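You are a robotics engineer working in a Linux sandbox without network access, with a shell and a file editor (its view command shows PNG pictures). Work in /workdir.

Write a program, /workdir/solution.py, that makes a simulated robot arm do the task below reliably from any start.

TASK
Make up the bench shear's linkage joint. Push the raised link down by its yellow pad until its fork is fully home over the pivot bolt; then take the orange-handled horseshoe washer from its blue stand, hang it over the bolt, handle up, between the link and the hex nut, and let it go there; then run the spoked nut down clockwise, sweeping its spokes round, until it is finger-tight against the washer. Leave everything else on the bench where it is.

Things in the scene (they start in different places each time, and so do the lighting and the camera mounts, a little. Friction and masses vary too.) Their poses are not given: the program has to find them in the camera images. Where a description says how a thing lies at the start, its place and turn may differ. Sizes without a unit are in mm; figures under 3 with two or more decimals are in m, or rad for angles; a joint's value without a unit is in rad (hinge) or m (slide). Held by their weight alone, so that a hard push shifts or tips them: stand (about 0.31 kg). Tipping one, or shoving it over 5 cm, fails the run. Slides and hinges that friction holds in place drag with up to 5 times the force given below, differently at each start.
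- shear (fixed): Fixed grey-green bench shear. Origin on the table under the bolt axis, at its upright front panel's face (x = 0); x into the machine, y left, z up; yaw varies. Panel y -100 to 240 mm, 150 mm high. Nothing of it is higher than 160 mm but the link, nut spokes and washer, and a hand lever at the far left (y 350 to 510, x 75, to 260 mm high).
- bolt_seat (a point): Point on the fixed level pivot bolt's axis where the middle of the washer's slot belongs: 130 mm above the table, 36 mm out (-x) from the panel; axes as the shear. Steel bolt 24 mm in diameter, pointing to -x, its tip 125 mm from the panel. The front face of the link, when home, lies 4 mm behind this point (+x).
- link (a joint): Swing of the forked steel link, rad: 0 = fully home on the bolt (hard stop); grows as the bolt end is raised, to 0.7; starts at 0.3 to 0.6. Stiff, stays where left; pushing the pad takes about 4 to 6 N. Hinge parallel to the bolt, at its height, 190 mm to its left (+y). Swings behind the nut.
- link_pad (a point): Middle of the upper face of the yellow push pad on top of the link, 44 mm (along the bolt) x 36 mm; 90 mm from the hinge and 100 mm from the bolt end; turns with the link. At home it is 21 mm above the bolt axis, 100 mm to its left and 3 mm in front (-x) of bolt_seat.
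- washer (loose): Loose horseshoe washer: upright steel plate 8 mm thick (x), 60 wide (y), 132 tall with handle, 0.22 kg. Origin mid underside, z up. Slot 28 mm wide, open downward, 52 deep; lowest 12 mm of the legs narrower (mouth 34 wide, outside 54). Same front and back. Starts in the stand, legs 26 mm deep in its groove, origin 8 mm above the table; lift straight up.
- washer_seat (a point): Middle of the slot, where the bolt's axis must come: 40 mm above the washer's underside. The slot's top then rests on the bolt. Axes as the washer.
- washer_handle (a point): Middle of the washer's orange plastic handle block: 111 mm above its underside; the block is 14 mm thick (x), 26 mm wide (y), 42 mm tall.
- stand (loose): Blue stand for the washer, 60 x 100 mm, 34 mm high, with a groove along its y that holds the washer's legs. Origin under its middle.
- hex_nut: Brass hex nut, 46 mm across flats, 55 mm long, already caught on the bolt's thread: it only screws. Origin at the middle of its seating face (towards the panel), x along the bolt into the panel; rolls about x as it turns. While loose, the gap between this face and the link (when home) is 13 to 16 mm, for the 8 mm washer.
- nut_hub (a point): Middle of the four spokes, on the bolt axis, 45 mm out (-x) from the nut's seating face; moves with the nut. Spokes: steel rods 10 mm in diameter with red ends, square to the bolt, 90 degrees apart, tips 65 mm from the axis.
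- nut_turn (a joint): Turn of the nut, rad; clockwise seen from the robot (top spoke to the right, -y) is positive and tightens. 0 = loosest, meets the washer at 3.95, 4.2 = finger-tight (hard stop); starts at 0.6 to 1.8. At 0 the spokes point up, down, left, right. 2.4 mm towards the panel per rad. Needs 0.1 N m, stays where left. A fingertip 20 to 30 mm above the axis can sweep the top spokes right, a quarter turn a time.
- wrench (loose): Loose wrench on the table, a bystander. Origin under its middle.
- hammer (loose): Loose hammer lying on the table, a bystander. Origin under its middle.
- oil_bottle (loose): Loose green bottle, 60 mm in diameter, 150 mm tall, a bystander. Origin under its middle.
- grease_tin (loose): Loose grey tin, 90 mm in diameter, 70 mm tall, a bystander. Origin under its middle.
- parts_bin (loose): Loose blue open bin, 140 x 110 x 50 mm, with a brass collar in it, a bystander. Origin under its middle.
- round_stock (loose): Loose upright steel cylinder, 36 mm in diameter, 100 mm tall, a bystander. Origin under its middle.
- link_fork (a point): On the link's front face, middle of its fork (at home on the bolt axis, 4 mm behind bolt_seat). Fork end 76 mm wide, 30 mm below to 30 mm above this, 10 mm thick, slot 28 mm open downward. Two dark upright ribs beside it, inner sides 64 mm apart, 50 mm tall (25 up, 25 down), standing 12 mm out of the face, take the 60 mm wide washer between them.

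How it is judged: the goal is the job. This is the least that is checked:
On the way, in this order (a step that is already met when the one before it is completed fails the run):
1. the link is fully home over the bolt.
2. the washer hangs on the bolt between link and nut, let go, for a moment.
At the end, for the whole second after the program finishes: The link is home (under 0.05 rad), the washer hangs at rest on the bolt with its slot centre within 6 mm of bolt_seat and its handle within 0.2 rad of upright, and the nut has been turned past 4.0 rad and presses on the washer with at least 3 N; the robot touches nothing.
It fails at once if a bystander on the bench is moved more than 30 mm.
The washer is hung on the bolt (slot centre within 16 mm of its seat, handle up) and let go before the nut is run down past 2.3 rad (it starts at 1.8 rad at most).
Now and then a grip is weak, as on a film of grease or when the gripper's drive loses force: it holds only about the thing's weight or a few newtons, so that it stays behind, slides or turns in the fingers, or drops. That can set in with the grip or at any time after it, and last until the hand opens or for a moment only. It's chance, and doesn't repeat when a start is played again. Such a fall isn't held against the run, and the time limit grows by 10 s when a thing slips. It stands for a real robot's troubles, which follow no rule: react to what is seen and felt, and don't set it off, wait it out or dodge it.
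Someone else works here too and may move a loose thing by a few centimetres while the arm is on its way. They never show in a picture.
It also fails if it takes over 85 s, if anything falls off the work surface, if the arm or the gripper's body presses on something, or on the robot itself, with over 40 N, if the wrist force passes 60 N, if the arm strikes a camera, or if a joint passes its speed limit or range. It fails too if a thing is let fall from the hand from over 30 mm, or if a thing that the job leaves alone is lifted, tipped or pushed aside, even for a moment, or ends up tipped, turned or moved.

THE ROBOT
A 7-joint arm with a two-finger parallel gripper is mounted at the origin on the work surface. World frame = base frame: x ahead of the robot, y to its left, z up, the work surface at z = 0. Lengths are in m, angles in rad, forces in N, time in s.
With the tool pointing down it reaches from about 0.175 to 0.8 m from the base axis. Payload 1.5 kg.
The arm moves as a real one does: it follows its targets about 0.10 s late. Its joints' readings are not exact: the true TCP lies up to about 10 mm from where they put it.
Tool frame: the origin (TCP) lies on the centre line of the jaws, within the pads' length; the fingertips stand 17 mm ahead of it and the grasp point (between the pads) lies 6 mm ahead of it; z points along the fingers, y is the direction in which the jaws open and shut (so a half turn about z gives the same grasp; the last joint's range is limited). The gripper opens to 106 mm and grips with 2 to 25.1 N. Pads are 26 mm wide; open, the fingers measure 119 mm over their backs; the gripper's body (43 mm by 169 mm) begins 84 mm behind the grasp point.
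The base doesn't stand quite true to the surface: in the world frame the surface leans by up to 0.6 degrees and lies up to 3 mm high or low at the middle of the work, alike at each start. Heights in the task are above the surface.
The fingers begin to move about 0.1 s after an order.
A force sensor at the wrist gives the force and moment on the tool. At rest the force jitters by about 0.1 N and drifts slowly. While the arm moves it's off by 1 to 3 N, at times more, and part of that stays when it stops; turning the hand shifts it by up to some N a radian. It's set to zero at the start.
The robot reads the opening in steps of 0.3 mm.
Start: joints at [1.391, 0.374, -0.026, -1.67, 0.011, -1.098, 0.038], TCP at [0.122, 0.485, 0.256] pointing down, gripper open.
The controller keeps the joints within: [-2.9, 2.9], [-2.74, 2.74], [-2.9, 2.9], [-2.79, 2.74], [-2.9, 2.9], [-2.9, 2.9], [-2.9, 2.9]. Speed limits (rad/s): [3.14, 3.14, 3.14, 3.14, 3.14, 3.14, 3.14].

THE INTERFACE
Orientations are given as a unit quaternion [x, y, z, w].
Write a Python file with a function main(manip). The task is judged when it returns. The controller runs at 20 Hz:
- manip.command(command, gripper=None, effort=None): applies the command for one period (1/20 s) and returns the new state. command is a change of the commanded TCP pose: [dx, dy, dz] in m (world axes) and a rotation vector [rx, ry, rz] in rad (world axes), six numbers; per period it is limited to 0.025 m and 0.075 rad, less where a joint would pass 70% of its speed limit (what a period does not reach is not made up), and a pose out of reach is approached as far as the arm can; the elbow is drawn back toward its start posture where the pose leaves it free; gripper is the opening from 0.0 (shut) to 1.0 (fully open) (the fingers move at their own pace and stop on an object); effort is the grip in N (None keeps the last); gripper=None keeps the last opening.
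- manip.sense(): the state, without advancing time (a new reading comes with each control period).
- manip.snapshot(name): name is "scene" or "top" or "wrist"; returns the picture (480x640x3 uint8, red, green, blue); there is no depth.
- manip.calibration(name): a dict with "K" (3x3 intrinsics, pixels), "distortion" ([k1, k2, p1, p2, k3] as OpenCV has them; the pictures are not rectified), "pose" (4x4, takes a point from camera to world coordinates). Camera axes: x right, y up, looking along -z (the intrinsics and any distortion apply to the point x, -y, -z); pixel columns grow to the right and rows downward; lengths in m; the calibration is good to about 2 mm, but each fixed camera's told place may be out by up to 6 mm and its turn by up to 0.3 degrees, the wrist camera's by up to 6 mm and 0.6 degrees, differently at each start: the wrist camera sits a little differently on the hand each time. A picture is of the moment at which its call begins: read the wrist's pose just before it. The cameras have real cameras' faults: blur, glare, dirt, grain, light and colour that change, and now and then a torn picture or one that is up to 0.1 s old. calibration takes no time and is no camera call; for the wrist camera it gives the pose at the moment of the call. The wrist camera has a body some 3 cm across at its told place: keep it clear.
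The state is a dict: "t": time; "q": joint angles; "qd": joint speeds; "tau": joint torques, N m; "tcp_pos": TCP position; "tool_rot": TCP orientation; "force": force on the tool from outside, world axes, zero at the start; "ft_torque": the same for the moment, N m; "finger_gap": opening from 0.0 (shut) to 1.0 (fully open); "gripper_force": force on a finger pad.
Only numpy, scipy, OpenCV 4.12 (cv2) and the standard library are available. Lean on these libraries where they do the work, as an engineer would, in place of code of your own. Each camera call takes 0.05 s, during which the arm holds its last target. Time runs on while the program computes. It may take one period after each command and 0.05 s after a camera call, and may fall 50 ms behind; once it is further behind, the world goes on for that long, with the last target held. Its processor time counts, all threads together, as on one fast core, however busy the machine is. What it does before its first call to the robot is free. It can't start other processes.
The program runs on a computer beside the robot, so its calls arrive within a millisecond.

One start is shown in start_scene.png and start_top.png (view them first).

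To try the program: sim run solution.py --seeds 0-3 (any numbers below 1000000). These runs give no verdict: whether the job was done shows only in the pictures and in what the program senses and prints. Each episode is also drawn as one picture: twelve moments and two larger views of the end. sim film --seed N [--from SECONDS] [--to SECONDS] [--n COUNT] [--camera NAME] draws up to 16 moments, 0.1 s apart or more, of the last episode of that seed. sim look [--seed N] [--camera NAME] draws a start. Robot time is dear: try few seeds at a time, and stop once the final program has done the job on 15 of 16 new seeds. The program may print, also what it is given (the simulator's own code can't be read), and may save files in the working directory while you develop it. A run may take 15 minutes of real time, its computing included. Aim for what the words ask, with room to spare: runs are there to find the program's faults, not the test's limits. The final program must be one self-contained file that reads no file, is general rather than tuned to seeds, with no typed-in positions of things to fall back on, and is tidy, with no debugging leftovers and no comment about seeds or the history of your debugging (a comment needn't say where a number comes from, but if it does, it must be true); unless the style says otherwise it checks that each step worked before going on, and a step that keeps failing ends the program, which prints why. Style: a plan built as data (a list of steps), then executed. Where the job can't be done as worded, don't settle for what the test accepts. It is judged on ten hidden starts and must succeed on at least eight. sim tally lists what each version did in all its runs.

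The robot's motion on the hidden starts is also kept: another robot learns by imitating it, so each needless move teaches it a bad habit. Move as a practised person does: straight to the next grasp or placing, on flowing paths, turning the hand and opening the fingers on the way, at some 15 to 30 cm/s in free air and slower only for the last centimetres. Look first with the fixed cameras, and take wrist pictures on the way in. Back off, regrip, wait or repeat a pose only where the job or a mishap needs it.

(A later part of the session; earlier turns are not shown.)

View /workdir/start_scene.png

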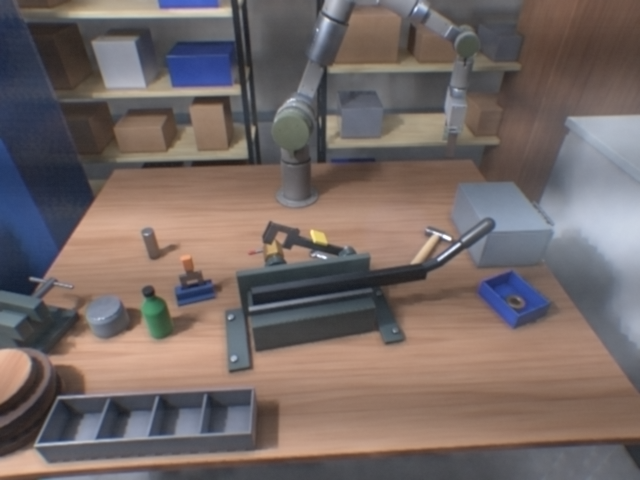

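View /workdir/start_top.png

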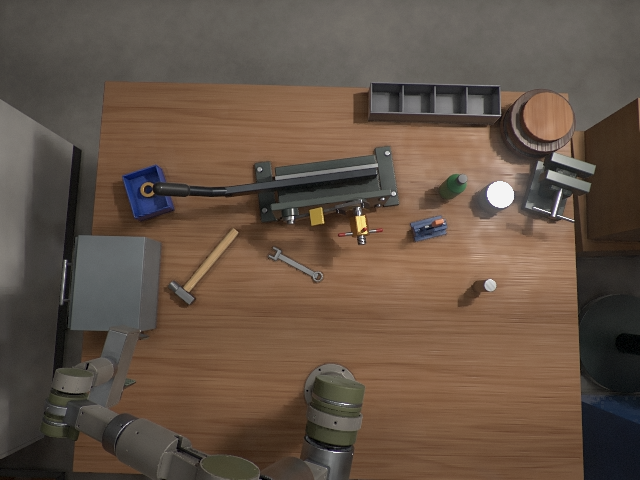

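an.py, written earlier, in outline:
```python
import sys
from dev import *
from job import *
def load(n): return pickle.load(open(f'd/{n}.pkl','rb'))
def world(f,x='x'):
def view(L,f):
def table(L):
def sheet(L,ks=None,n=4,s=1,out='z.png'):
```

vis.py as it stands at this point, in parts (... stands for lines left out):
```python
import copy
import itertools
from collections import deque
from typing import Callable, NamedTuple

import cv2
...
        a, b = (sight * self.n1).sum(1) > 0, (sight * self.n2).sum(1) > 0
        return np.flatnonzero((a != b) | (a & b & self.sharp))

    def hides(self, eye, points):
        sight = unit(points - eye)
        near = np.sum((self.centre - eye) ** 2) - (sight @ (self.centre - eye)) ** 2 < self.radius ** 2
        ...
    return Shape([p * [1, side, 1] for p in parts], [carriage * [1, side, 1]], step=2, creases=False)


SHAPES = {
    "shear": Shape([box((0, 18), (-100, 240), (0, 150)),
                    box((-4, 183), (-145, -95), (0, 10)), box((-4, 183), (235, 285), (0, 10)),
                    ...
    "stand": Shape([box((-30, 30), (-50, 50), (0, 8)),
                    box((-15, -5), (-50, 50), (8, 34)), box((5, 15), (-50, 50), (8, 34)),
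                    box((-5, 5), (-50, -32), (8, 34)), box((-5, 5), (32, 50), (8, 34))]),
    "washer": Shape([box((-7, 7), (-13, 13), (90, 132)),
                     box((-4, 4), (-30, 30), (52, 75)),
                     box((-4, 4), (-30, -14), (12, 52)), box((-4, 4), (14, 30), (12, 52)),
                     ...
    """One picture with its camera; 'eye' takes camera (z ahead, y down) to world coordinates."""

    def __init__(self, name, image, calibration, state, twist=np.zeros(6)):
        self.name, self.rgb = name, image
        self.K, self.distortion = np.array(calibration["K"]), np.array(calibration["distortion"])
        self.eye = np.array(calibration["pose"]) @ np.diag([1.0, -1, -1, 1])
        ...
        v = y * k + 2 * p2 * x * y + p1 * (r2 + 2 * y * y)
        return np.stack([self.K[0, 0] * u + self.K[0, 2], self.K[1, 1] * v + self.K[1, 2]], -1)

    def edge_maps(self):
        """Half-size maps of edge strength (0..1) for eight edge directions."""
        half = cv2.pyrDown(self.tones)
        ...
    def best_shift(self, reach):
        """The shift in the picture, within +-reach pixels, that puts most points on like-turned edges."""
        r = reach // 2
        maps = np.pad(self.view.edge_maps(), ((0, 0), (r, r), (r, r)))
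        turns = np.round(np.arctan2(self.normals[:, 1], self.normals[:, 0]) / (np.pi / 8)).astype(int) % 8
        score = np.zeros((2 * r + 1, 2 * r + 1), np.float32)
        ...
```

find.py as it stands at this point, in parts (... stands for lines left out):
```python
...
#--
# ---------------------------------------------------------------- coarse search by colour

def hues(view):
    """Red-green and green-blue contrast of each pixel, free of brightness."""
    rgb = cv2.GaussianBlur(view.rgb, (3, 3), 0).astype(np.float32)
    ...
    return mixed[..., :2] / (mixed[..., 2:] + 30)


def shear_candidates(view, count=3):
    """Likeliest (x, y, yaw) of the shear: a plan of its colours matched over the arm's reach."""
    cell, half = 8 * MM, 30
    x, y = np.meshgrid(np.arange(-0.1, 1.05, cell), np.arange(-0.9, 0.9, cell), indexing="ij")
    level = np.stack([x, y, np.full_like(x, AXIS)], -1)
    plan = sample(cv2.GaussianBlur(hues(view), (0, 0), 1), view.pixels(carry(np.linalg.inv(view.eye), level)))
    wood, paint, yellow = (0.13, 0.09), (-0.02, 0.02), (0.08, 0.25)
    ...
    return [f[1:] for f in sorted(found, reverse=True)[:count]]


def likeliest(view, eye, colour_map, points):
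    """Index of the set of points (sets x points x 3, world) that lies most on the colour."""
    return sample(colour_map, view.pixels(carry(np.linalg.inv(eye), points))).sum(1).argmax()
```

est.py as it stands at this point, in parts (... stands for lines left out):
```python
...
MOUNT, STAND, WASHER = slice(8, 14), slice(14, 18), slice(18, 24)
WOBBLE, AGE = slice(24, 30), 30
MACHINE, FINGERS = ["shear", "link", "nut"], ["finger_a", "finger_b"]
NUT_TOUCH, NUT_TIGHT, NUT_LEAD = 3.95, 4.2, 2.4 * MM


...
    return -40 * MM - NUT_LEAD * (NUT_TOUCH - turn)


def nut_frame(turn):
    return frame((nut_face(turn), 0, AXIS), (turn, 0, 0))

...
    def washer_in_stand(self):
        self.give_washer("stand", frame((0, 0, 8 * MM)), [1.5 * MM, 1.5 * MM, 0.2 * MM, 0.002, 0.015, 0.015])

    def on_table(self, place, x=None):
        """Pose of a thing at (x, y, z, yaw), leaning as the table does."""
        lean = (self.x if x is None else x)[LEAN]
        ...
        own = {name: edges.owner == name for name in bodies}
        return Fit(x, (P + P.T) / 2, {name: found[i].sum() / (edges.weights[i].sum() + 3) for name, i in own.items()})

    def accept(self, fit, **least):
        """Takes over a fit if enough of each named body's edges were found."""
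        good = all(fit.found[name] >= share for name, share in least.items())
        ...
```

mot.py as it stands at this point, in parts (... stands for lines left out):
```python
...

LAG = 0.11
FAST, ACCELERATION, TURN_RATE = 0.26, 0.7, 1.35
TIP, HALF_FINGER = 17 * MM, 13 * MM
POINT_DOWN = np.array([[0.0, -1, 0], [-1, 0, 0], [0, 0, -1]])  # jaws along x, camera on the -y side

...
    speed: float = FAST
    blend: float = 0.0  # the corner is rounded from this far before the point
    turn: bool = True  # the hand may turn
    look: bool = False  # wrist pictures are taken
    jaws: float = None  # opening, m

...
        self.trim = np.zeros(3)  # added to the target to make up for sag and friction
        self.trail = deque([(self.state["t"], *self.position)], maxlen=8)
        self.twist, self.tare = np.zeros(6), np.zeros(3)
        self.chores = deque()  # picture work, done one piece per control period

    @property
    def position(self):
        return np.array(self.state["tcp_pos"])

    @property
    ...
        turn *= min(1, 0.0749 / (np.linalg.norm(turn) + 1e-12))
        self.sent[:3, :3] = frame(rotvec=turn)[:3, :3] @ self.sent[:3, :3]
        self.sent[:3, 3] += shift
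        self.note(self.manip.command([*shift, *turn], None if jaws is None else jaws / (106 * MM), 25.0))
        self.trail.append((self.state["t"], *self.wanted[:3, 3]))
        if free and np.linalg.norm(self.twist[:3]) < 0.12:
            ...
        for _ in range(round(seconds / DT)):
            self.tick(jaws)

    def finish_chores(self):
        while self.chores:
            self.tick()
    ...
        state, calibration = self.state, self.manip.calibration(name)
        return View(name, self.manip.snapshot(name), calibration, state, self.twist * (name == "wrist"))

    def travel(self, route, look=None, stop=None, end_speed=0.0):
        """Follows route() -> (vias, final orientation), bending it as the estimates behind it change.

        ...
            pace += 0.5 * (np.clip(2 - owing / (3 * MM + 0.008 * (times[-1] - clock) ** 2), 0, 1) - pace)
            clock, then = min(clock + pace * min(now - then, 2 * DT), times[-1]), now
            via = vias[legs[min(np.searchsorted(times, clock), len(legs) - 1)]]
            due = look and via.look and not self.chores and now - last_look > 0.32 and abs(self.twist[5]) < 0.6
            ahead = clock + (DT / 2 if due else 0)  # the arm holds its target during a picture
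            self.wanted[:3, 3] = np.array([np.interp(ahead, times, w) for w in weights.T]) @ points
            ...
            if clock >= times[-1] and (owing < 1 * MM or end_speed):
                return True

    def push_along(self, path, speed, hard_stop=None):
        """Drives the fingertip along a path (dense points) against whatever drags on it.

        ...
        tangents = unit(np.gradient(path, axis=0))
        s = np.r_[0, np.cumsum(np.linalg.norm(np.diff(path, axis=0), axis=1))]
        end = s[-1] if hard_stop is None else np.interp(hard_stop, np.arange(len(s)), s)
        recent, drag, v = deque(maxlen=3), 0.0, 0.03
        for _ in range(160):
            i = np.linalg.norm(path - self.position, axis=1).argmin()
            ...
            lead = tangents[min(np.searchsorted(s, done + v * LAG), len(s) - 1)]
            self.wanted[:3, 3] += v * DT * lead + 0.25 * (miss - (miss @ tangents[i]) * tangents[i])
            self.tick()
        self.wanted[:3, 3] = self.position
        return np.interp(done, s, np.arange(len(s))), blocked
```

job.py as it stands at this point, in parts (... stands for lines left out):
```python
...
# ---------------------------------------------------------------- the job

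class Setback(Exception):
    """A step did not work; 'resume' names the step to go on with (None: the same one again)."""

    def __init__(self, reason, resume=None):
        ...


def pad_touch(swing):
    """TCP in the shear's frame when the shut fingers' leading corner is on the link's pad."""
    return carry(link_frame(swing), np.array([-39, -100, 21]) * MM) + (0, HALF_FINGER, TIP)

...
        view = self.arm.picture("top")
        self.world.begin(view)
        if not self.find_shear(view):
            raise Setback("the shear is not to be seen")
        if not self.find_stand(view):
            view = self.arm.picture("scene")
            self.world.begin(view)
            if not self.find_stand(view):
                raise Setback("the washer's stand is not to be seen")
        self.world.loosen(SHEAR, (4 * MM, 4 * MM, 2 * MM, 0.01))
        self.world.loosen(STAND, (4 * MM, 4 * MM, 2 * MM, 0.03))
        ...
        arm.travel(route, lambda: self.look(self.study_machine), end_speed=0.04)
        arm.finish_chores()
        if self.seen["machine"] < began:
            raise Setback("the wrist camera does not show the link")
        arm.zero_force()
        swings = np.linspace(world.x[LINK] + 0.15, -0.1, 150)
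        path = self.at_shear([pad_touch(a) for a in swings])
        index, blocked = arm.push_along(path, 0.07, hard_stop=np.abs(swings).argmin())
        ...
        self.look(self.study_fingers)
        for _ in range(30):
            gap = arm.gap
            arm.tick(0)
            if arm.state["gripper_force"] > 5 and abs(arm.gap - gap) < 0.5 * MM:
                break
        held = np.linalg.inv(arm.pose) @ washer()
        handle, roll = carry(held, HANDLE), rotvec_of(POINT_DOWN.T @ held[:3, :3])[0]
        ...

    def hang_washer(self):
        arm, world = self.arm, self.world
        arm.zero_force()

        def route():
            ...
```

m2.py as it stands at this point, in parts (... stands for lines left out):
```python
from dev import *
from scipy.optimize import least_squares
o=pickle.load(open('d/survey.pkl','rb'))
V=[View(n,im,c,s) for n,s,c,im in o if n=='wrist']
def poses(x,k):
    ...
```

```bash
cd /workdir; python3 - <<'E'
s=open('vis.py').read()
s=s.replace('''def rod(''','''def bevelled(xs, ys, zs, bevel):
    corners = box(xs, ys, zs)
    inward = bevel * np.sign(corners.mean(0) - corners)
    return np.vstack([corners + inward * (1 - axis) for axis in np.eye(3)])


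def rod(''')
s=s.replace('Shape([box((-7, 7), (-13, 13), (90, 132)),','Shape([HANDLE_BLOCK,')
s=s.replace('SHAPES = {','HANDLE_BLOCK = bevelled((-7, 7), (-13, 13), (90, 132), 1.3)\nSHAPES = {')
s=s.replace('''    def hides(''','''    def clearance(self, points):
        """Lower bound of the least distance from the points to the body."""
        return np.maximum.reduceat(points @ self.planes[:, :3].T + self.planes[:, 3], self.starts, axis=1).min()

    def hides(''')
s=s.replace('''    def edge_maps(self):''','''    @cached_property
    def hues(self):
        """Red-green and green-blue contrast of each pixel, free of brightness."""
        rgb = cv2.GaussianBlur(self.rgb, (3, 3), 0).astype(np.float32)
        mixed = cv2.transform(rgb, np.array([[1.0, -1, 0], [0, 1, -1], [1, 1, 1]]))
        return mixed[..., :2] / (mixed[..., 2:] + 30)

    @cached_property
    def orange(self):
        """From -1 for the wooden table's colour and cooler, to 1 for the washer handle's."""
        redness = cv2.transform(self.hues, np.array([[1.0, 0.25]]))
        wood = np.quantile(redness[::8, ::8], 0.75)
        return np.clip((redness - wood) / (0.01 + 0.3 * wood) - 1, -1, 1)

    @cached_property
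    def edge_maps(self):''').replace("self.view.edge_maps()","self.view.edge_maps").replace("from typing","from functools import cached_property\nfrom typing")
open('vis.py','w').write(s)

s=open('find.py').read()
a=s.index('def hues(');b=s.index('def shear_candidates')
s=s[:a]+s[b:]
s=s.replace("hues(view)","view.hues")
a=s.index('def likeliest(');b=s.index('def blobs')
s=s[:a]+'''def likeliest(view, colour_map, values, points_at):
    """The value for which points_at(value), in the camera's frame, lie most on the colour."""
    pixels = view.pixels(np.array([points_at(value) for value in values]))
    return values[(sample(colour_map, pixels) * inside(pixels)).sum(1).argmax()]


def guess_swing(view, shear):
    """The link's swing, from where its yellow pad shows."""
    pad = box((-54, -39, -24), (-103, -90, -77), (21,)) * MM
    return likeliest(view, view.hues[..., 1].copy(), np.arange(0.25, 0.66, 0.02),
                     lambda swing: carry(shear @ link_frame(swing), pad))


def guess_turn(view, shear, least):
    """The nut's turn, within a quarter turn above 'least', from where its red spoke ends show."""
    ends = np.vstack([spoke(k, [(47, 1), (54, 1), (61, 1)]) for k in range(4)]) * MM
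    return likeliest(view, np.maximum(view.hues[..., 0] - view.hues[..., 1], 0),
                     least + np.arange(0, np.pi / 2, 0.03), lambda turn: carry(shear @ nut_frame(turn), ends))


def handle_match(view, washer):
    """Mean and sum of the orange in the handle's outline, for this pose of the washer in the camera's frame."""
    outline = cv2.convexHull(np.round(view.pixels(carry(washer, HANDLE_BLOCK * MM))).astype(np.int32))
    mask = cv2.fillConvexPoly(np.zeros(view.orange.shape, np.uint8), outline, 1)
    mean, area = cv2.mean(view.orange, mask)[0], cv2.countNonZero(mask)
    return (mean if area else -1.0), mean * area


'''+s[b:]
s+='''

def fallen_candidates(view, eye, table, near):
    """Poses of a washer lying flat or propped up, for each patch near a point that looks like its handle."""
    poses = []
    for outline in blobs(view.orange > 0, 40):
        for height, pitch in ((7, 0.03), (40, 0.3), (8, -0.35), (41, 0)):
            top = view.on_level(eye, outline, table + (height + 5) * MM)[:, :2]
            centre, (a, b), angle = cv2.minAreaRect((top / MM).astype(np.float32))
            centre = np.multiply(centre, MM)
            if 17 < min(a, b) < 38 and 31 < max(a, b) < 56 and np.linalg.norm(centre - near[:2]) < 0.3:
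                for yaw in np.radians(angle + 90 * (b > a) + np.array([0, 180])):
                    poses.append(yawed(*centre, table + height * MM, yaw)
                                 @ frame(rotvec=(0, np.pi / 2 - pitch, 0)) @ frame(-HANDLE))
    return poses
'''
open('find.py','w').write(s)

s=open('est.py').read()
a=s.index('    def accept(')
s=s[:a]+'''    def accept(self, fit, least, mean=0.0):
        """Takes over a fit if it found at least this share of each body's edges, and 'mean' over all."""
        shares = list(fit.found.values())
        good = min(shares) >= least and np.mean(shares) >= mean
        if good:
            self.x, self.P = fit.x, fit.P
        return good
'''
s=s.replace('''    def on_table(''','''    def washer_on_bolt(self, x):
        self.give_washer("shear", frame((x, 0, SEATED)), [2 * MM, 3 * MM, 0.5 * MM, 0.04, 0.02, 0.02])

    def on_table(''',1)
s=s.replace("NUT_TOUCH, NUT_TIGHT,","SEATED = 90 * MM  # height of the washer's underside when it hangs on the bolt\nNUT_TOUCH, NUT_TIGHT,")
open('est.py','w').write(s)

s=open('mot.py').read()
s=s.replace("    look: bool = False  # wrist pictures are taken","    look: Callable = None  # takes a wrist picture; called about three times a second")
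s=s.replace("def travel(self, route, look=None, stop=None","def travel(self, route, stop=None").replace("due = look and via.look and","due = via.look and").replace("                look()\n","                via.look()\n")
s=s.replace("jaws / (106 * MM), 25.0))","jaws / (106 * MM), self.effort))").replace("        self.chores = deque()","        self.effort = FIRM\n        self.chores = deque()")
s=s.replace("TIP, HALF_FINGER","FIRM, LIGHT = 25.0, 4.0\nTIP, HALF_FINGER")
s=s.replace('''    def finish_chores(''','''    def shut(self, effort=FIRM):
        """Closes the jaws until they rest on something."""
        self.effort = effort
        for i in range(30):
            gap = self.gap
            self.tick(0)
            if i > 3 and gap - self.gap < 0.5 * MM:
                break

    def open(self, gap):
        self.effort = FIRM
        for _ in range(20):
            self.tick(gap)
            if self.gap > gap - 8 * MM:
                break

    def relax(self):
        """Takes the load off a contact by wanting the hand where it is."""
        self.wanted[:3, 3] = self.position

    def finish_chores(''')
s=s.replace("        self.wanted[:3, 3] = self.position\n        return np.interp(done","        self.relax()\n        return np.interp(done")
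open('mot.py','w').write(s)
E
cat > job.py <<'E'
from mot import *
#--
# ---------------------------------------------------------------- looking

class Eyes:
    """Keeps the world's estimate up to date from the pictures."""

    def __init__(self, arm):
        self.arm, self.world = arm, World()
        self.seen = dict.fromkeys(["machine", "stand", "washer"], -1.0)  # when the wrist camera last showed each
        self.misses = 0

    def fixed(self, name):
        self.arm.finish_chores()
        view = self.arm.picture(name)
        self.world.begin(view)
        return view

    def glance(self, *studies):
        """Takes a wrist picture; it is studied while the arm moves on."""
        view = self.arm.picture("wrist")
        self.world.begin(view)
        self.arm.chores.extend(partial(study, view) for study in studies)

    def at(self, *studies):
        return partial(self.glance, *studies)

    def confirm(self, name, since, *studies):
        """Whether the thing has been seen since that time, looking again if need be."""
        self.arm.finish_chores()
        for _ in range(3):
            if self.seen[name] >= since:
                break
            self.arm.hold(0.1)
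            self.glance(*studies)
            self.arm.finish_chores()
        return self.seen[name] >= since

    def fingers(self, view):
        self.world.accept(self.world.fit(view, FINGERS), 0.3, 0.45)

    def machine(self, view):
        if self.world.accept(self.world.fit(view, MACHINE), 0.22, 0.35):
            self.seen["machine"], self.misses = view.time, 0
        else:
            self.world.loosen(SHEAR, self.misses * np.array([1.5 * MM, 1.5 * MM, 1 * MM, 0.004]))
            self.misses = min(self.misses + 1, 3)

    def spokes(self, view):
        """Finds the nut's turn afresh if it is not about where it should have been pushed to."""
        world = self.world
        turn = guess_turn(view, world.poses(view)["shear"], world.x[NUT] - 1.2)
        other = copy.deepcopy(world)
        other.reset(NUT, turn, 0.06)
        if abs(turn - world.x[NUT]) > 0.15 and (
                other.fit(view, MACHINE).found["nut"] > world.fit(view, MACHINE).found["nut"] + 0.08):
            world.reset(NUT, turn, 0.06)
        self.machine(view)

    def stand(self, view):
        """Follows the stand with the washer in it, or finds it anew if it has been moved."""
        world, trials = self.world, [self.world]
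        place = world.x[STAND]
        for x, y, yaw in stand_candidates(view, world.eye(view), place[3])[:1]:
            if 7 * MM < np.hypot(x - place[0], y - place[1]) + 0.05 * abs(yaw - place[3]) < 0.15:
                trials.append(copy.deepcopy(world))
                trials[1].reset(STAND, (x, y, place[2], yaw), (8 * MM, 8 * MM, 2 * MM, 0.08))
                trials[1].washer_in_stand()
        fit = max((trial.fit(view, ["stand", "washer"]) for trial in trials), key=lambda fit: fit.found["stand"])
        if self.shows_handle(view, fit) and world.accept(fit, 0.2, 0.38):
            self.seen["stand"] = view.time

    def shows_handle(self, view, fit):
        return handle_match(view, self.world.poses(view, fit.x)["washer"])[0] > HANDLE_SHOWN

    def washer(self, view):
        fit = self.world.fit(view, ["washer"])
        if self.shows_handle(view, fit) and self.world.accept(fit, 0.22):
            self.seen["washer"] = view.time

    def held_washer(self, view):
        """Follows the washer in the jaws, where it may slide and turn."""
        world = self.world
        hand = world.poses(view)["washer"] @ np.linalg.inv(world.washer())
        poses = [frame((across, 0, along)) @ world.washer()
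                 for across in np.arange(-2, 3) * 3 * MM for along in np.arange(-12, 19) * 2 * MM]
        sums = [handle_match(view, hand @ pose)[1] for pose in poses]
        if max(sums) > 1.15 * max(handle_match(view, hand @ world.washer())[1], 200):
            self.refind_held(view, poses[np.argmax(sums)], np.arange(-0.24, 0.25, 0.08))
        else:
            world.loosen(WASHER, self.play(0.2))
            self.washer(view)

    def play(self, scale):
        """How the held washer can shift, along and about its own axes: only in the plane of the pads."""
        grip = np.abs(self.world.washer()[1, :3])
        return scale * np.r_[2 * MM * (1 - grip), 0.025 * grip] + np.r_[[0.1 * MM] * 3, [0.001] * 3]

    def refind_held(self, view, pose, angles):
        """Fits the held washer starting from this pose turned by each angle between the pads."""
        pivot = carry(pose, HANDLE)
        poses = [frame(pivot, (0, angle, 0)) @ frame(-pivot) @ pose for angle in angles]
        return self.best_washer(view, "tool", poses, self.play(1.6), 0.28)

    def best_washer(self, view, holder, poses, sigma, least):
        trial, found = copy.deepcopy(self.world), []
        for pose in poses:
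            trial.give_washer(holder, pose, sigma)
            fit = trial.fit(view, ["washer"])
            shown = handle_match(view, trial.poses(view, fit.x)["washer"])[0]
            if shown > HANDLE_SHOWN and fit.found["washer"] >= least:
                found.append((fit.found["washer"] + 0.1 * shown, fit, pose))
        if found:
            _, fit, pose = max(found, key=lambda f: f[0])
            self.world.give_washer(holder, pose, sigma)
            self.world.accept(fit, least)
            self.seen["washer"] = view.time
        return bool(found)

    def find_shear(self, view):
        world, fits = self.world, []
        world.reset(LINK, 0.45, 0.1)
        world.reset(NUT, 1.2, 0.1)
        for x, y, yaw in shear_candidates(view):
            world.reset(SHEAR, (x, y, 0, yaw), (0.012, 0.012, 0.004, 0.05))
            fits.append(world.fit(view, ["shear"]))
        world.x = max(fits, key=lambda fit: fit.found["shear"]).x
        shear = world.poses(view)["shear"]
        world.reset(LINK, guess_swing(view, shear), 0.05)
        world.reset(NUT, guess_turn(view, shear, 0.42), 0.1)
        found = world.accept(world.fit(view, MACHINE), 0.25, 0.42)
        world.loosen(SHEAR, (4 * MM, 4 * MM, 2 * MM, 0.012))
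        return found

    def find_stand(self, view):
        """Looks all over a picture for the stand with the washer in it."""
        trial = copy.deepcopy(self.world)
        trial.washer_in_stand()
        for x, y, yaw in stand_candidates(view, trial.eye(view), trial.x[SHEAR][3])[:5]:
            trial.reset(STAND, (x, y, trial.x[SHEAR][2], yaw), (8 * MM, 8 * MM, 3 * MM, 0.1))
            fit = trial.fit(view, ["stand", "washer"])
            if handle_match(view, trial.poses(view, fit.x)["washer"])[0] > HANDLE_SHOWN and trial.accept(fit, 0.25, 0.42):
                self.world.washer_in_stand()
                self.world.accept(fit, 0)
                self.world.loosen(STAND, (4 * MM, 4 * MM, 2 * MM, 0.03))
                return True
        return False

    def find_hung(self, view):
        pose = frame((gap_middle(self.world.x[NUT]), 0, SEATED))
        return self.best_washer(view, "shear", [pose], (2 * MM, 3 * MM, 1 * MM, 0.04, 0.02, 0.02), 0.3)

    def find_fallen(self, view, near):
        poses = fallen_candidates(view, self.world.eye(view), self.world.x[STAND][2], near)
        return self.best_washer(view, "table", poses, (3 * MM, 5 * MM, 5 * MM, 0.12, 0.05, 0.05), 0.35)


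# ---------------------------------------------------------------- the job

class Setback(Exception):
    """A step did not work; 'resume' names the step to go on with (None: the same one again)."""

    def __init__(self, reason, resume=None):
        super().__init__(reason)
        self.resume = resume


LAST_LEAN = NUT_TIGHT - np.pi  # lean of the pushed spoke when the nut is tight
HAND = np.vstack([box((-13, 13), (-32, 32), range(-70, 0, 10)),
                  box((-22, 22), range(-85, 86, 17), (-72, -110, -150)),
                  box((48, 88), (-25, 15), (-117, -157))]) * MM  # fingers, body and camera


def pad_touch(swing):
    """TCP in the shear's frame when the shut fingers' leading corner is on the link's pad."""
    return carry(link_frame(swing), np.array([-39, -100, 21]) * MM) + (0, HALF_FINGER, TIP)


def spoke_touch(turn, quarters):
    """TCP in the shear's frame when the shut fingers touch the spoke that is upright at this many quarter turns.

    Their side meets its end while it leans left, their corner its flank once it leans right.
    """
    lean = turn - quarters * np.pi / 2
    if lean < 0:
        right, up = 60 * np.sin(lean) - 5, 60 * np.cos(lean) - 12
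    else:
        right, up = 48 * np.sin(lean) - 5 * np.cos(lean), 48 * np.cos(lean) + 5 * np.sin(lean)
    return np.array([nut_face(turn) - 45 * MM, HALF_FINGER - right * MM, AXIS + up * MM + TIP])


class Job:
    """The steps; each checks its own result and raises Setback if it is not there."""

    def __init__(self, manip):
        self.arm = Arm(manip)
        self.eyes = Eyes(self.arm)
        self.world = self.eyes.world
        self.nudge, self.catches = np.zeros(2), 0  # where else in the gap to try after the washer has caught
        self.released = 0.0

    def at_shear(self, points):
        return carry(self.world.shear(), points)

    def square(self):
        return self.world.shear()[:3, :3] @ POINT_DOWN

    def bumped(self):
        return np.linalg.norm(self.arm.force) > 10

    def emptied(self):
        return self.arm.gap < 7 * MM

    def check_held(self):
        if self.emptied():
            raise Setback("the washer has slipped out of the jaws", "find washer")

    def survey(self):
        eyes = self.eyes
        view = eyes.fixed("top")
        if not eyes.find_shear(view):
            raise Setback("the shear is not to be seen")
        if not (eyes.find_stand(view) or eyes.find_stand(eyes.fixed("scene"))):
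            raise Setback("the washer's stand is not to be seen")
        eyes.glance(eyes.fingers)

    def push_link(self):
        arm, eyes, world = self.arm, self.eyes, self.world
        began, here, look = arm.time, arm.position, eyes.at(eyes.machine)

        def route():
            near = pad_touch(world.x[LINK] + 0.1)
            above = self.at_shear(near + (0, 20 * MM, 85 * MM))
            crest = np.r_[(here[:2] + above[:2]) / 2, above[2] + 10 * MM]
            far = np.linalg.norm(above[:2] - here[:2]) > 0.1
            return [Via(crest, blend=0.15, jaws=0)] * far + [
                Via(above, blend=0.06, look=look), Via(self.at_shear(near), 0.11, turn=False, look=look)], self.square()

        arm.travel(route, end_speed=0.04)
        if eyes.seen["machine"] < began and not eyes.confirm("machine", began, eyes.machine):
            raise Setback("the wrist camera does not show the link")
        arm.zero_force()
        swing, stopped = arm.push_along(lambda a: self.at_shear(pad_touch(a)), world.x[LINK] + 0.2, -0.1, 0.07, 0.0)
        if not stopped or swing > 0.045:
            world.reset(LINK, max(swing, 0), 0.08)
            raise Setback(f"the link has not been felt at its stop (swing {swing:.2f})")
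        world.reset(LINK, 0, 0.01)

    def grasp_washer(self):
        arm, eyes, world = self.arm, self.eyes, self.world
        began, here, look = arm.time, arm.position, eyes.at(eyes.stand)
        arm.zero_force()
        far = np.linalg.norm(here[:2] - world.x[STAND][:2]) > 0.06

        def grasp():
            return carry(world.stand() @ world.washer(), HANDLE - 2 * MM * UP)

        def route():
            handle = grasp()
            lifted, over = (np.r_[p[:2], world.x[SHEAR][2] + 0.255] for p in (here, handle))
            sighted = over + (lifted - over) * min(0.13 / (np.linalg.norm(lifted - over) + MM), 0.6)
            way = [Via(lifted, 0.2, 0.05, turn=False, look=eyes.at(eyes.machine)), Via(sighted, jaws=55 * MM),
                   Via(over, blend=0.075, look=look)]
            return way * far + [Via(handle + 50 * MM * UP, 0.16, 0.01, not far, look, 55 * MM),
                                Via(handle, 0.09, turn=False, look=look)], world.stand()[:3, :3] @ POINT_DOWN

        def unsafe():
            low = np.linalg.norm(arm.position - grasp()) < 62 * MM and arm.time > began + 0.7
            return low and (eyes.seen["stand"] < arm.time - 1.2 or arm.force[2] > 7)

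        arm.hold(DT)
        arm.zero_force() if not far else None
        if not arm.travel(route, unsafe):
            raise Setback("the washer is not where it was", "find washer")
        if world.x[LINK] > 0.04:
            raise Setback("the link is not home", "push link")
        arm.tick(0)
        eyes.glance(eyes.stand, eyes.fingers) if False else None
        arm.shut()
        self.take_in_hand(world.stand() @ world.washer())

    def take_in_hand(self, washer):
        """The pads centre and square the handle; the rest of its pose stays as it was seen."""
        arm = self.arm
        held = np.linalg.inv(arm.pose) @ washer
        if not 11 * MM < arm.gap < 17 * MM or arm.state["gripper_force"] < FIRM / 2:
            raise Setback("the jaws have no firm hold of the handle", "find washer")
        pose = frame(carry(held, HANDLE) * (1, 0, 1))
        pose[:3, :3] = POINT_DOWN @ frame(rotvec=rotvec_of(POINT_DOWN.T @ held[:3, :3]) * (1, 0, 0))[:3, :3]
        self.world.give_washer("tool", pose @ frame(-HANDLE), (0.4 * MM, 0.7 * MM, 1 * MM, 0.005, 0.005, 0.005))

    def hand_for(self, height):
        """Tool pose that holds the washer upright in the gap with its underside at this height."""
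        world = self.world
        place = world.shear() @ frame((gap_middle(world.x[NUT]) + self.nudge[0], self.nudge[1], height))
        either_face = [place @ yawed(0, 0, 0, yaw) @ np.linalg.inv(world.washer()) for yaw in (0, np.pi)]
        return min(either_face, key=lambda pose: abs(wrapped(heading(pose) - world.x[SHEAR][3] + np.pi / 4)))

    def carry_washer(self):
        arm, eyes = self.arm, self.eyes
        began, here, look = arm.time, arm.position, eyes.at(eyes.machine, eyes.held_washer)
        arm.zero_force()

        def route():
            over, entry = self.hand_for(0.21)[:3, 3], self.hand_for(0.17)
            way = over - here
            across = np.linalg.norm(way[:2]) + MM
            crest = here + way * (*[np.clip(1 - 0.15 / across, 0.05, 0.4)] * 2, 1)
            sighted = over - way * (1, 1, 0) * min(0.07 / across, 0.5)
            return [Via(here + 55 * MM * UP, 0.14, 0.02, turn=False, look=eyes.at(eyes.held_washer)),
                    Via(crest, blend=0.05), Via(sighted), Via(over, blend=0.035, look=look),
                    Via(entry[:3, 3], 0.06, turn=False, look=look)], entry[:3, :3]

        arrived = arm.travel(route, lambda: self.emptied() or self.bumped(), end_speed=0.03)
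        self.check_held()
        if not arrived:
            arm.relax()
            raise Setback("the washer has run into something")
        recent = max(began, arm.time - 1.0)
        if min(eyes.seen["machine"], eyes.seen["washer"]) < recent:
            if not all(eyes.confirm(name, recent, eyes.machine, eyes.held_washer) for name in ("machine", "washer")):
                print("the pictures are poor: feeling for the gap")

    def hang_washer(self):
        arm, eyes, world = self.arm, self.eyes, self.world

        def height():
            return (np.linalg.inv(world.shear()) @ arm.pose @ world.washer())[2, 3]

        def route():
            stages = [(0.17, 0.06)] * retry + [(0.138, 0.045), (0.1, 0.09), (SEATED - 8 * MM, 0.03)]
            return [Via(self.hand_for(z)[:3, 3], speed) for z, speed in stages], self.hand_for(0)[:3, :3]

        retry = self.catches > 0
        arm.zero_force()
        arm.travel(route, lambda: arm.force[2] > 4 or self.emptied())
        arm.relax()
        self.check_held()
        eyes.glance(eyes.held_washer)
        arm.finish_chores()
        reached = height()
        if reached > SEATED + 7 * MM:
            self.try_elsewhere(reached)
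            raise Setback(f"the washer has caught {(reached - SEATED) / MM:.0f} mm above its seat")
        arm.open(arm.gap + 16 * MM)
        self.released = arm.time
        world.washer_on_bolt(gap_middle(world.x[NUT]) + self.nudge[0])

    def try_elsewhere(self, reached):
        """Lifts the caught washer clear, looks again, and picks the next spot by the height it caught at."""
        arm, eyes = self.arm, self.eyes
        here = arm.position
        arm.travel(lambda: ([Via(here + max(0.172 - reached, 5 * MM) * UP, 0.1)], arm.wanted[:3, :3]), self.emptied)
        self.check_held()
        self.world.loosen(SHEAR, (1.5 * MM, 1.5 * MM, 1 * MM, 0.003))
        self.world.loosen(WASHER, eyes.play(1))
        eyes.confirm("machine", arm.time, eyes.machine, eyes.held_washer)
        step = (1.5, -2, 3.5, -3.5)[self.catches % 4] * MM
        if reached > 0.157:  # on top of the link
            self.nudge[0] = -abs(step)
        elif reached > 0.147:  # on the nut
            self.nudge[0] = abs(step)
        else:  # on a rib
            self.nudge[1] = step
        self.catches += 1

    def sweep(self, quarters):
        """Goes over the spokes to the left of one and sweeps it right; the second spoke meets the stop."""
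        arm, eyes, world = self.arm, self.eyes, self.world
        began, here = arm.time, carry(np.linalg.inv(world.shear()), arm.position)
        from_handle = here[0] > -65 * MM
        backward = -arm.pose[:3, 2]
        look = eyes.at(eyes.spokes, *[eyes.washer] * from_handle)

        def route():
            touch, top = spoke_touch(world.x[NUT], quarters), AXIS + 76 * MM + TIP
            if from_handle:
                away = Via(self.at_shear(here) + 48 * MM * backward, 0.2, 0.015, turn=False)
            else:
                away = Via(self.at_shear((touch[0], here[1] + 8 * MM, max(top, here[2]))), 0.2, 0.025)
            return [away, Via(self.at_shear((touch[0], touch[1] + 12 * MM, top)), 0.2, 0.018, jaws=0),
                    Via(self.at_shear(touch + (0, 11 * MM, 0)), 0.11, 0.006, False, look),
                    Via(self.at_shear(touch + (0, 4 * MM, 0)), 0.06, turn=False)], self.square()

        arm.travel(route, end_speed=0.04)
        if eyes.seen["washer"] < self.released and not eyes.confirm("washer", self.released, eyes.machine, eyes.washer):
            raise Setback("the washer does not hang on the bolt", "find washer")
        if quarters == 2 and world.x[NUT] < 2.2:
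            raise Setback("the first spoke has not come round", "first sweep")
        arm.zero_force()
        end = LAST_LEAN + quarters * np.pi / 2
        turn, stopped = arm.push_along(lambda a: self.at_shear(spoke_touch(a, quarters)), world.x[NUT] - 0.15,
                                       *((end + 0.17, 0.1, end) if quarters == 2 else (end + 0.04, 0.1)))
        world.reset(NUT, turn, 0.06)
        if turn < end - 0.15 or stopped != (quarters == 2):
            raise Setback(f"the sweep ended at {turn:.2f} rad {'against' if stopped else 'without'} a stop")

    def withdraw(self):
        arm, eyes, world = self.arm, self.eyes, self.world
        here = arm.position
        world.washer_on_bolt(-36 * MM)
        arm.travel(lambda: ([Via(self.at_shear(carry(np.linalg.inv(world.shear()), here) + (0, 25 * MM, 90 * MM)), 0.2)],
                            self.square()))
        since = arm.time
        if not all(eyes.confirm(name, since, eyes.spokes, eyes.washer) for name in ("machine", "washer")):
            print("the last picture is too poor to confirm what was felt")
        elif world.x[NUT] < 4.05:
            raise Setback(f"the nut shows only {world.x[NUT]:.2f} rad", "last sweep")
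        print(f"link at {world.x[LINK]:.3f} rad, nut at {world.x[NUT]:.2f} rad")

    def find_washer(self):
        """Opens the hand and looks for the washer in the stand, on the bolt and on the table."""
        arm, eyes, world = self.arm, self.eyes, self.world
        lost_at = arm.position
        arm.relax()
        arm.open(55 * MM)
        self.nudge[:], self.catches = 0, 0
        world.loosen(NUT, 0.1)
        between = (self.at_shear((-0.12, -0.05, 0)) + world.stand()[:3, 3]) / 2
        lookouts = [lost_at + 30 * MM * UP, np.r_[lost_at[:2], 0.36], np.r_[between[:2], 0.4]]
        for lookout in lookouts:
            arm.travel(lambda: ([Via(lookout, 0.2)], yawed(0, 0, 0, heading(arm.pose) + np.pi / 2)[:3, :3] @ POINT_DOWN))
            arm.hold(0.15)
            for camera in ("wrist", "top", "scene"):
                view = eyes.fixed(camera)
                if eyes.find_stand(view):
                    eyes.seen["stand"] = view.time
                    return "grasp washer"
                if camera == "wrist" and eyes.find_hung(view):
                    self.released = view.time
                    return "first sweep"
                if eyes.find_fallen(view, lost_at):
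                    return "pick up washer"
        raise Setback("the washer is not to be seen lying anywhere it could be taken from")

    def pick_up_washer(self):
        """Pinches the fallen washer's handle by its sides and rears it up on its legs, turning between the pads."""
        arm, eyes, world = self.arm, self.eyes, self.world
        began, here = arm.time, arm.position

        def pinch(side):
            washer = world.washer()
            pose = yawed(*carry(washer, HANDLE), np.arctan2(washer[1, 2], washer[0, 2]) + side * np.pi / 2)
            pose[:3, :3] = pose[:3, :3] @ POINT_DOWN
            pose[2, 3] += TIP - 10 * MM
            return pose

        def clearance(pose):
            shear = world.shear()
            bodies = {"shear": shear, "link": shear @ link_frame(0), "nut": shear @ nut_frame(world.x[NUT])}
            return min(SHAPES[name].clearance(carry(np.linalg.inv(T) @ frame(lift * UP) @ pose, HAND))
                       for name, T in bodies.items() for lift in (0, 0.03, 0.06, 0.09))

        def wrist_turn(pose):
            return abs(heading(pose) - np.arctan2(pose[1, 3], pose[0, 3]))

        sides = [side for side in (1, -1) if clearance(pinch(side)) > 4 * MM and wrist_turn(pinch(side)) < 2.7]
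        if not sides:
            raise Setback("the washer lies too close to the shear for the hand", "find washer")
        side = min(sides, key=lambda side: wrist_turn(pinch(side)))
        look = eyes.at(eyes.washer)
        world.loosen(WASHER, (2 * MM, 5 * MM, 5 * MM, 0.04, 0.02, 0.02))

        def route():
            pose = pinch(side)
            return [Via(np.r_[pose[:2, 3], max(here[2] - 0.05, 0.26)], blend=0.04, jaws=48 * MM, look=look),
                    Via(pose[:3, 3] + 20 * MM * UP, 0.16, turn=False, look=look),
                    Via(pose[:3, 3], 0.035, turn=False)], pose[:3, :3]

        arm.zero_force()
        arm.travel(route, lambda: arm.position[2] < 0.2 and arm.force[2] > 5)
        arm.relax()
        if arm.position[2] > pinch(side)[2, 3] + 9 * MM:
            raise Setback("the fingers cannot get down beside the handle", "find washer")
        arm.wanted[2, 3] += 1.5 * MM
        arm.shut(LIGHT)
        if not 22 * MM < arm.gap < 30 * MM:
            raise Setback("the jaws have missed the fallen washer's handle", "find washer")
        start, washer = arm.position, world.washer()
        outward, pitch = unit(washer[:3, 2] * (1, 1, 0)), np.arcsin(washer[2, 2])
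        arc = [start + HANDLE[2] * ((np.cos(a) - np.cos(pitch)) * outward + (np.sin(a) - np.sin(pitch)) * UP)
               for a in np.linspace(pitch, np.pi / 2, 6)[1:]]
        arm.travel(lambda: ([Via(p, 0.1, 0.015) for p in arc], arm.wanted[:3, :3]), self.emptied)
        arm.shut()
        here = arm.position
        arm.travel(lambda: ([Via(here + 20 * MM * UP, 0.1)], arm.wanted[:3, :3]), self.emptied)
        self.check_held()
        hanging = frame(TIP * UP - 6 * MM * UP, (np.pi, 0, 0)) @ frame(-HANDLE)
        world.give_washer("tool", hanging, 1 * MM)
        for _ in range(3):
            if eyes.refind_held(eyes.fixed("wrist"), hanging, np.arange(-0.8, 0.81, 0.07)):
                return "carry washer"
        raise Setback("the washer's pose in the jaws cannot be made out", "find washer")


class Step(NamedTuple):
    name: str
    action: Callable  # may return the name of the step to go on with
    tries: int


PLAN = [Step("survey", Job.survey, 4),
        Step("push link", Job.push_link, 3),
        Step("grasp washer", Job.grasp_washer, 5),
        Step("carry washer", Job.carry_washer, 5),
        Step("hang washer", Job.hang_washer, 8),
        Step("first sweep", partial(Job.sweep, quarters=1), 4),
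        Step("last sweep", partial(Job.sweep, quarters=2), 4),
        Step("withdraw", Job.withdraw, 3)]
REMEDIES = [Step("find washer", Job.find_washer, 5),
            Step("pick up washer", Job.pick_up_washer, 3)]


def main(manip):
    job = Job(manip)
    steps = {step.name: step for step in PLAN + REMEDIES}
    following = {step.name: after.name for step, after in zip(PLAN, PLAN[1:])}
    tried, name, reason = Counter(), PLAN[0].name, None
    while name:
        if tried[name] == steps[name].tries:
            print(f"giving up: '{name}' was tried {tried[name]} times; last trouble: {reason}")
            return
        tried[name] += 1
        print(f"{job.arm.time:5.1f} s  {name}")
        try:
            name = steps[name].action(job) or following.get(name)
        except Setback as setback:
            print(f"{job.arm.time:5.1f} s  {name}: {setback}")
            name, reason = setback.resume or name, setback
    print("done")
E
python3 - <<'E'
s=open('job.py').read()
s=s.replace('''        arm.hold(DT)
        arm.zero_force() if not far else None
''','').replace('''        arm.tick(0)
        eyes.glance(eyes.stand, eyes.fingers) if False else None
''','''        eyes.glance(eyes.fingers)
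''')
s=s.replace('''        arm.zero_force()
        far = np''','''        far = np''')
s=s.replace('''            low = np.linalg.norm(arm.position - grasp()) < 62 * MM and arm.time > began + 0.7
            return low and (eyes.seen["stand"] < arm.time - 1.2 or arm.force[2] > 7)
''','''            if arm.position[2] > grasp()[2] + 62 * MM or arm.time < began + 0.4:
                arm.zero_force()
            low = np.linalg.norm(arm.position - grasp()) < 62 * MM
            return low and (eyes.seen["stand"] < arm.time - 1.2 or arm.force[2] > 7)
''')
s=s.replace("* far +","* int(far) +").replace("[eyes.washer] * from_handle","[eyes.washer] * int(from_handle)")
open('job.py','w').write(s)
s=open('mot.py').read()
a=s.index('    def push_along(');b=s.index('        recent, drag')
s=s[:a]+'''    def push_along(self, place, first, last, speed, hard_stop=None):
        """Drives the TCP along place(angle) from the first angle to the last, against whatever drags on it.

        If a hard stop is due at some angle, it slows there and presses until the stop is felt.
        Returns the angle reached and whether it ended against a stop.
        """
        angles = np.linspace(first, last, 150)
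        path = np.array([place(angle) for angle in angles])
        tangents = unit(np.gradient(path, axis=0))
        s = np.r_[0, np.cumsum(np.linalg.norm(np.diff(path, axis=0), axis=1))]
        end = s[-1] if hard_stop is None else s[np.abs(angles - hard_stop).argmin()]
'''+s[b:]
s=s.replace("np.interp(done, s, np.arange(len(s))), blocked","np.interp(done, s, angles), bool(blocked)")
s=s.replace('''    @property
    def position(''','''    @property
    def time(self):
        return self.state["t"]

    @property
    def position(''')
open('mot.py','w').write(s)
s=open('vis.py').read()
s=s.replace("self.name, self.rgb = name, image",'self.name, self.rgb, self.time = name, image, state["t"]').replace("import cached_property","import cached_property, partial").replace("import deque","import Counter, deque")
open('vis.py','w').write(s)
s=open('est.py').read()
s=s.replace('''def nut_frame(''','''def gap_middle(turn):
    """Halfway between the nut's seating face and the link's front face."""
    return (nut_face(turn) - 32 * MM) / 2


def nut_frame(''')
open('est.py','w').write(s)
s=open('find.py').read()
s=s.replace("def handle_match(","HANDLE_SHOWN = -0.3\n\n\ndef handle_match(")
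open('find.py','w').write(s)
E
cat > m7.py <<'E'
from an import *
I=[]
for r in ['r6999298','r7113416','r7113458','r7113327','r7113282','r7195845','r7204439']:
    L=load(r);o=[]
    for f in L['f']:
        if 'washer' in f['bodies']:
            v=view(L,f);w=world(f);o.append('%s%.1f'%(f['holder'][:2],handle_match(v,w.poses(v)['washer'])[0]))
    print(r,*o)
    for k in (0,9,12,-1):
        n,s,c,im=L['v'][k];v=View(n,im,c,s);I.append(cv2.resize(((v.orange+1)*127).astype(np.uint8),None,fx=.6,fy=.6))
o=pickle.load(open('d/survey.pkl','rb'))
for k in (0,9,-2,-1):
    n,s,c,im=o[k];v=View(n,im,c,s);I.append(cv2.resize(((v.orange+1)*127).astype(np.uint8),None,fx=.6,fy=.6))
cv2.imwrite('z.png',np.vstack([np.hstack(I[i:i+4]) for i in range(0,32,4)]))
E
python3 m7.py
```

View /workdir/z.png

```text
r6999298 st-0.9 st-0.1 st0.5 st0.4 st0.6 st0.7 to0.4 to0.4 to0.2 to0.3 to0.3 sh0.1 sh0.4 sh0.4 sh0.4 sh0.5 sh0.3
r7113416 st-0.5 st0.0 st0.0 st0.2 st0.1 st0.4 to-0.1 to-0.2 to0.1 to0.1 to0.1 to0.1 to-0.1 to-0.2 to-0.3 to-0.3 sh-0.2 sh-0.1 sh0.4 sh0.4 sh0.2 sh0.0
r7113458 st0.2 st0.2 st0.4 st0.6 st0.7 to0.6 to0.7 to0.6 to0.6 to0.6 sh0.3 sh0.4 sh0.4 sh0.5 sh0.5 sh0.1
r7113327 st0.0 st-0.0 st0.3 st0.5 st0.4 st0.5 to0.6 to0.7 to0.7 to0.7 to0.6 to0.6 to0.6 to0.5 sh0.2 sh-1.0 sh-0.5 sh-0.0 sh0.3 sh0.5
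r7113282 st0.2 st0.6 st0.2 st0.2 st0.3 st0.4 to0.4 to0.4 to0.4 to0.5 to0.5 to0.6 to0.6 to0.6 sh0.6 sh-0.8 sh-0.6 sh0.2 sh0.8 sh0.5
r7195845 st0.1 st-0.7 st-0.6 st0.2 st0.4 to-0.2 to-0.2 to-0.4 to-0.4 sh-0.8 sh-0.7 sh-0.8 sh-0.7 sh-0.4 sh-0.6
r7204439 st-0.4 st0.6 st0.4 st0.7 st0.7 to0.7 to0.7 to0.7 to0.7 to0.7 to0.7 sh0.5 sh-0.6 sh-0.3 sh0.1 sh0.5 sh0.4
```

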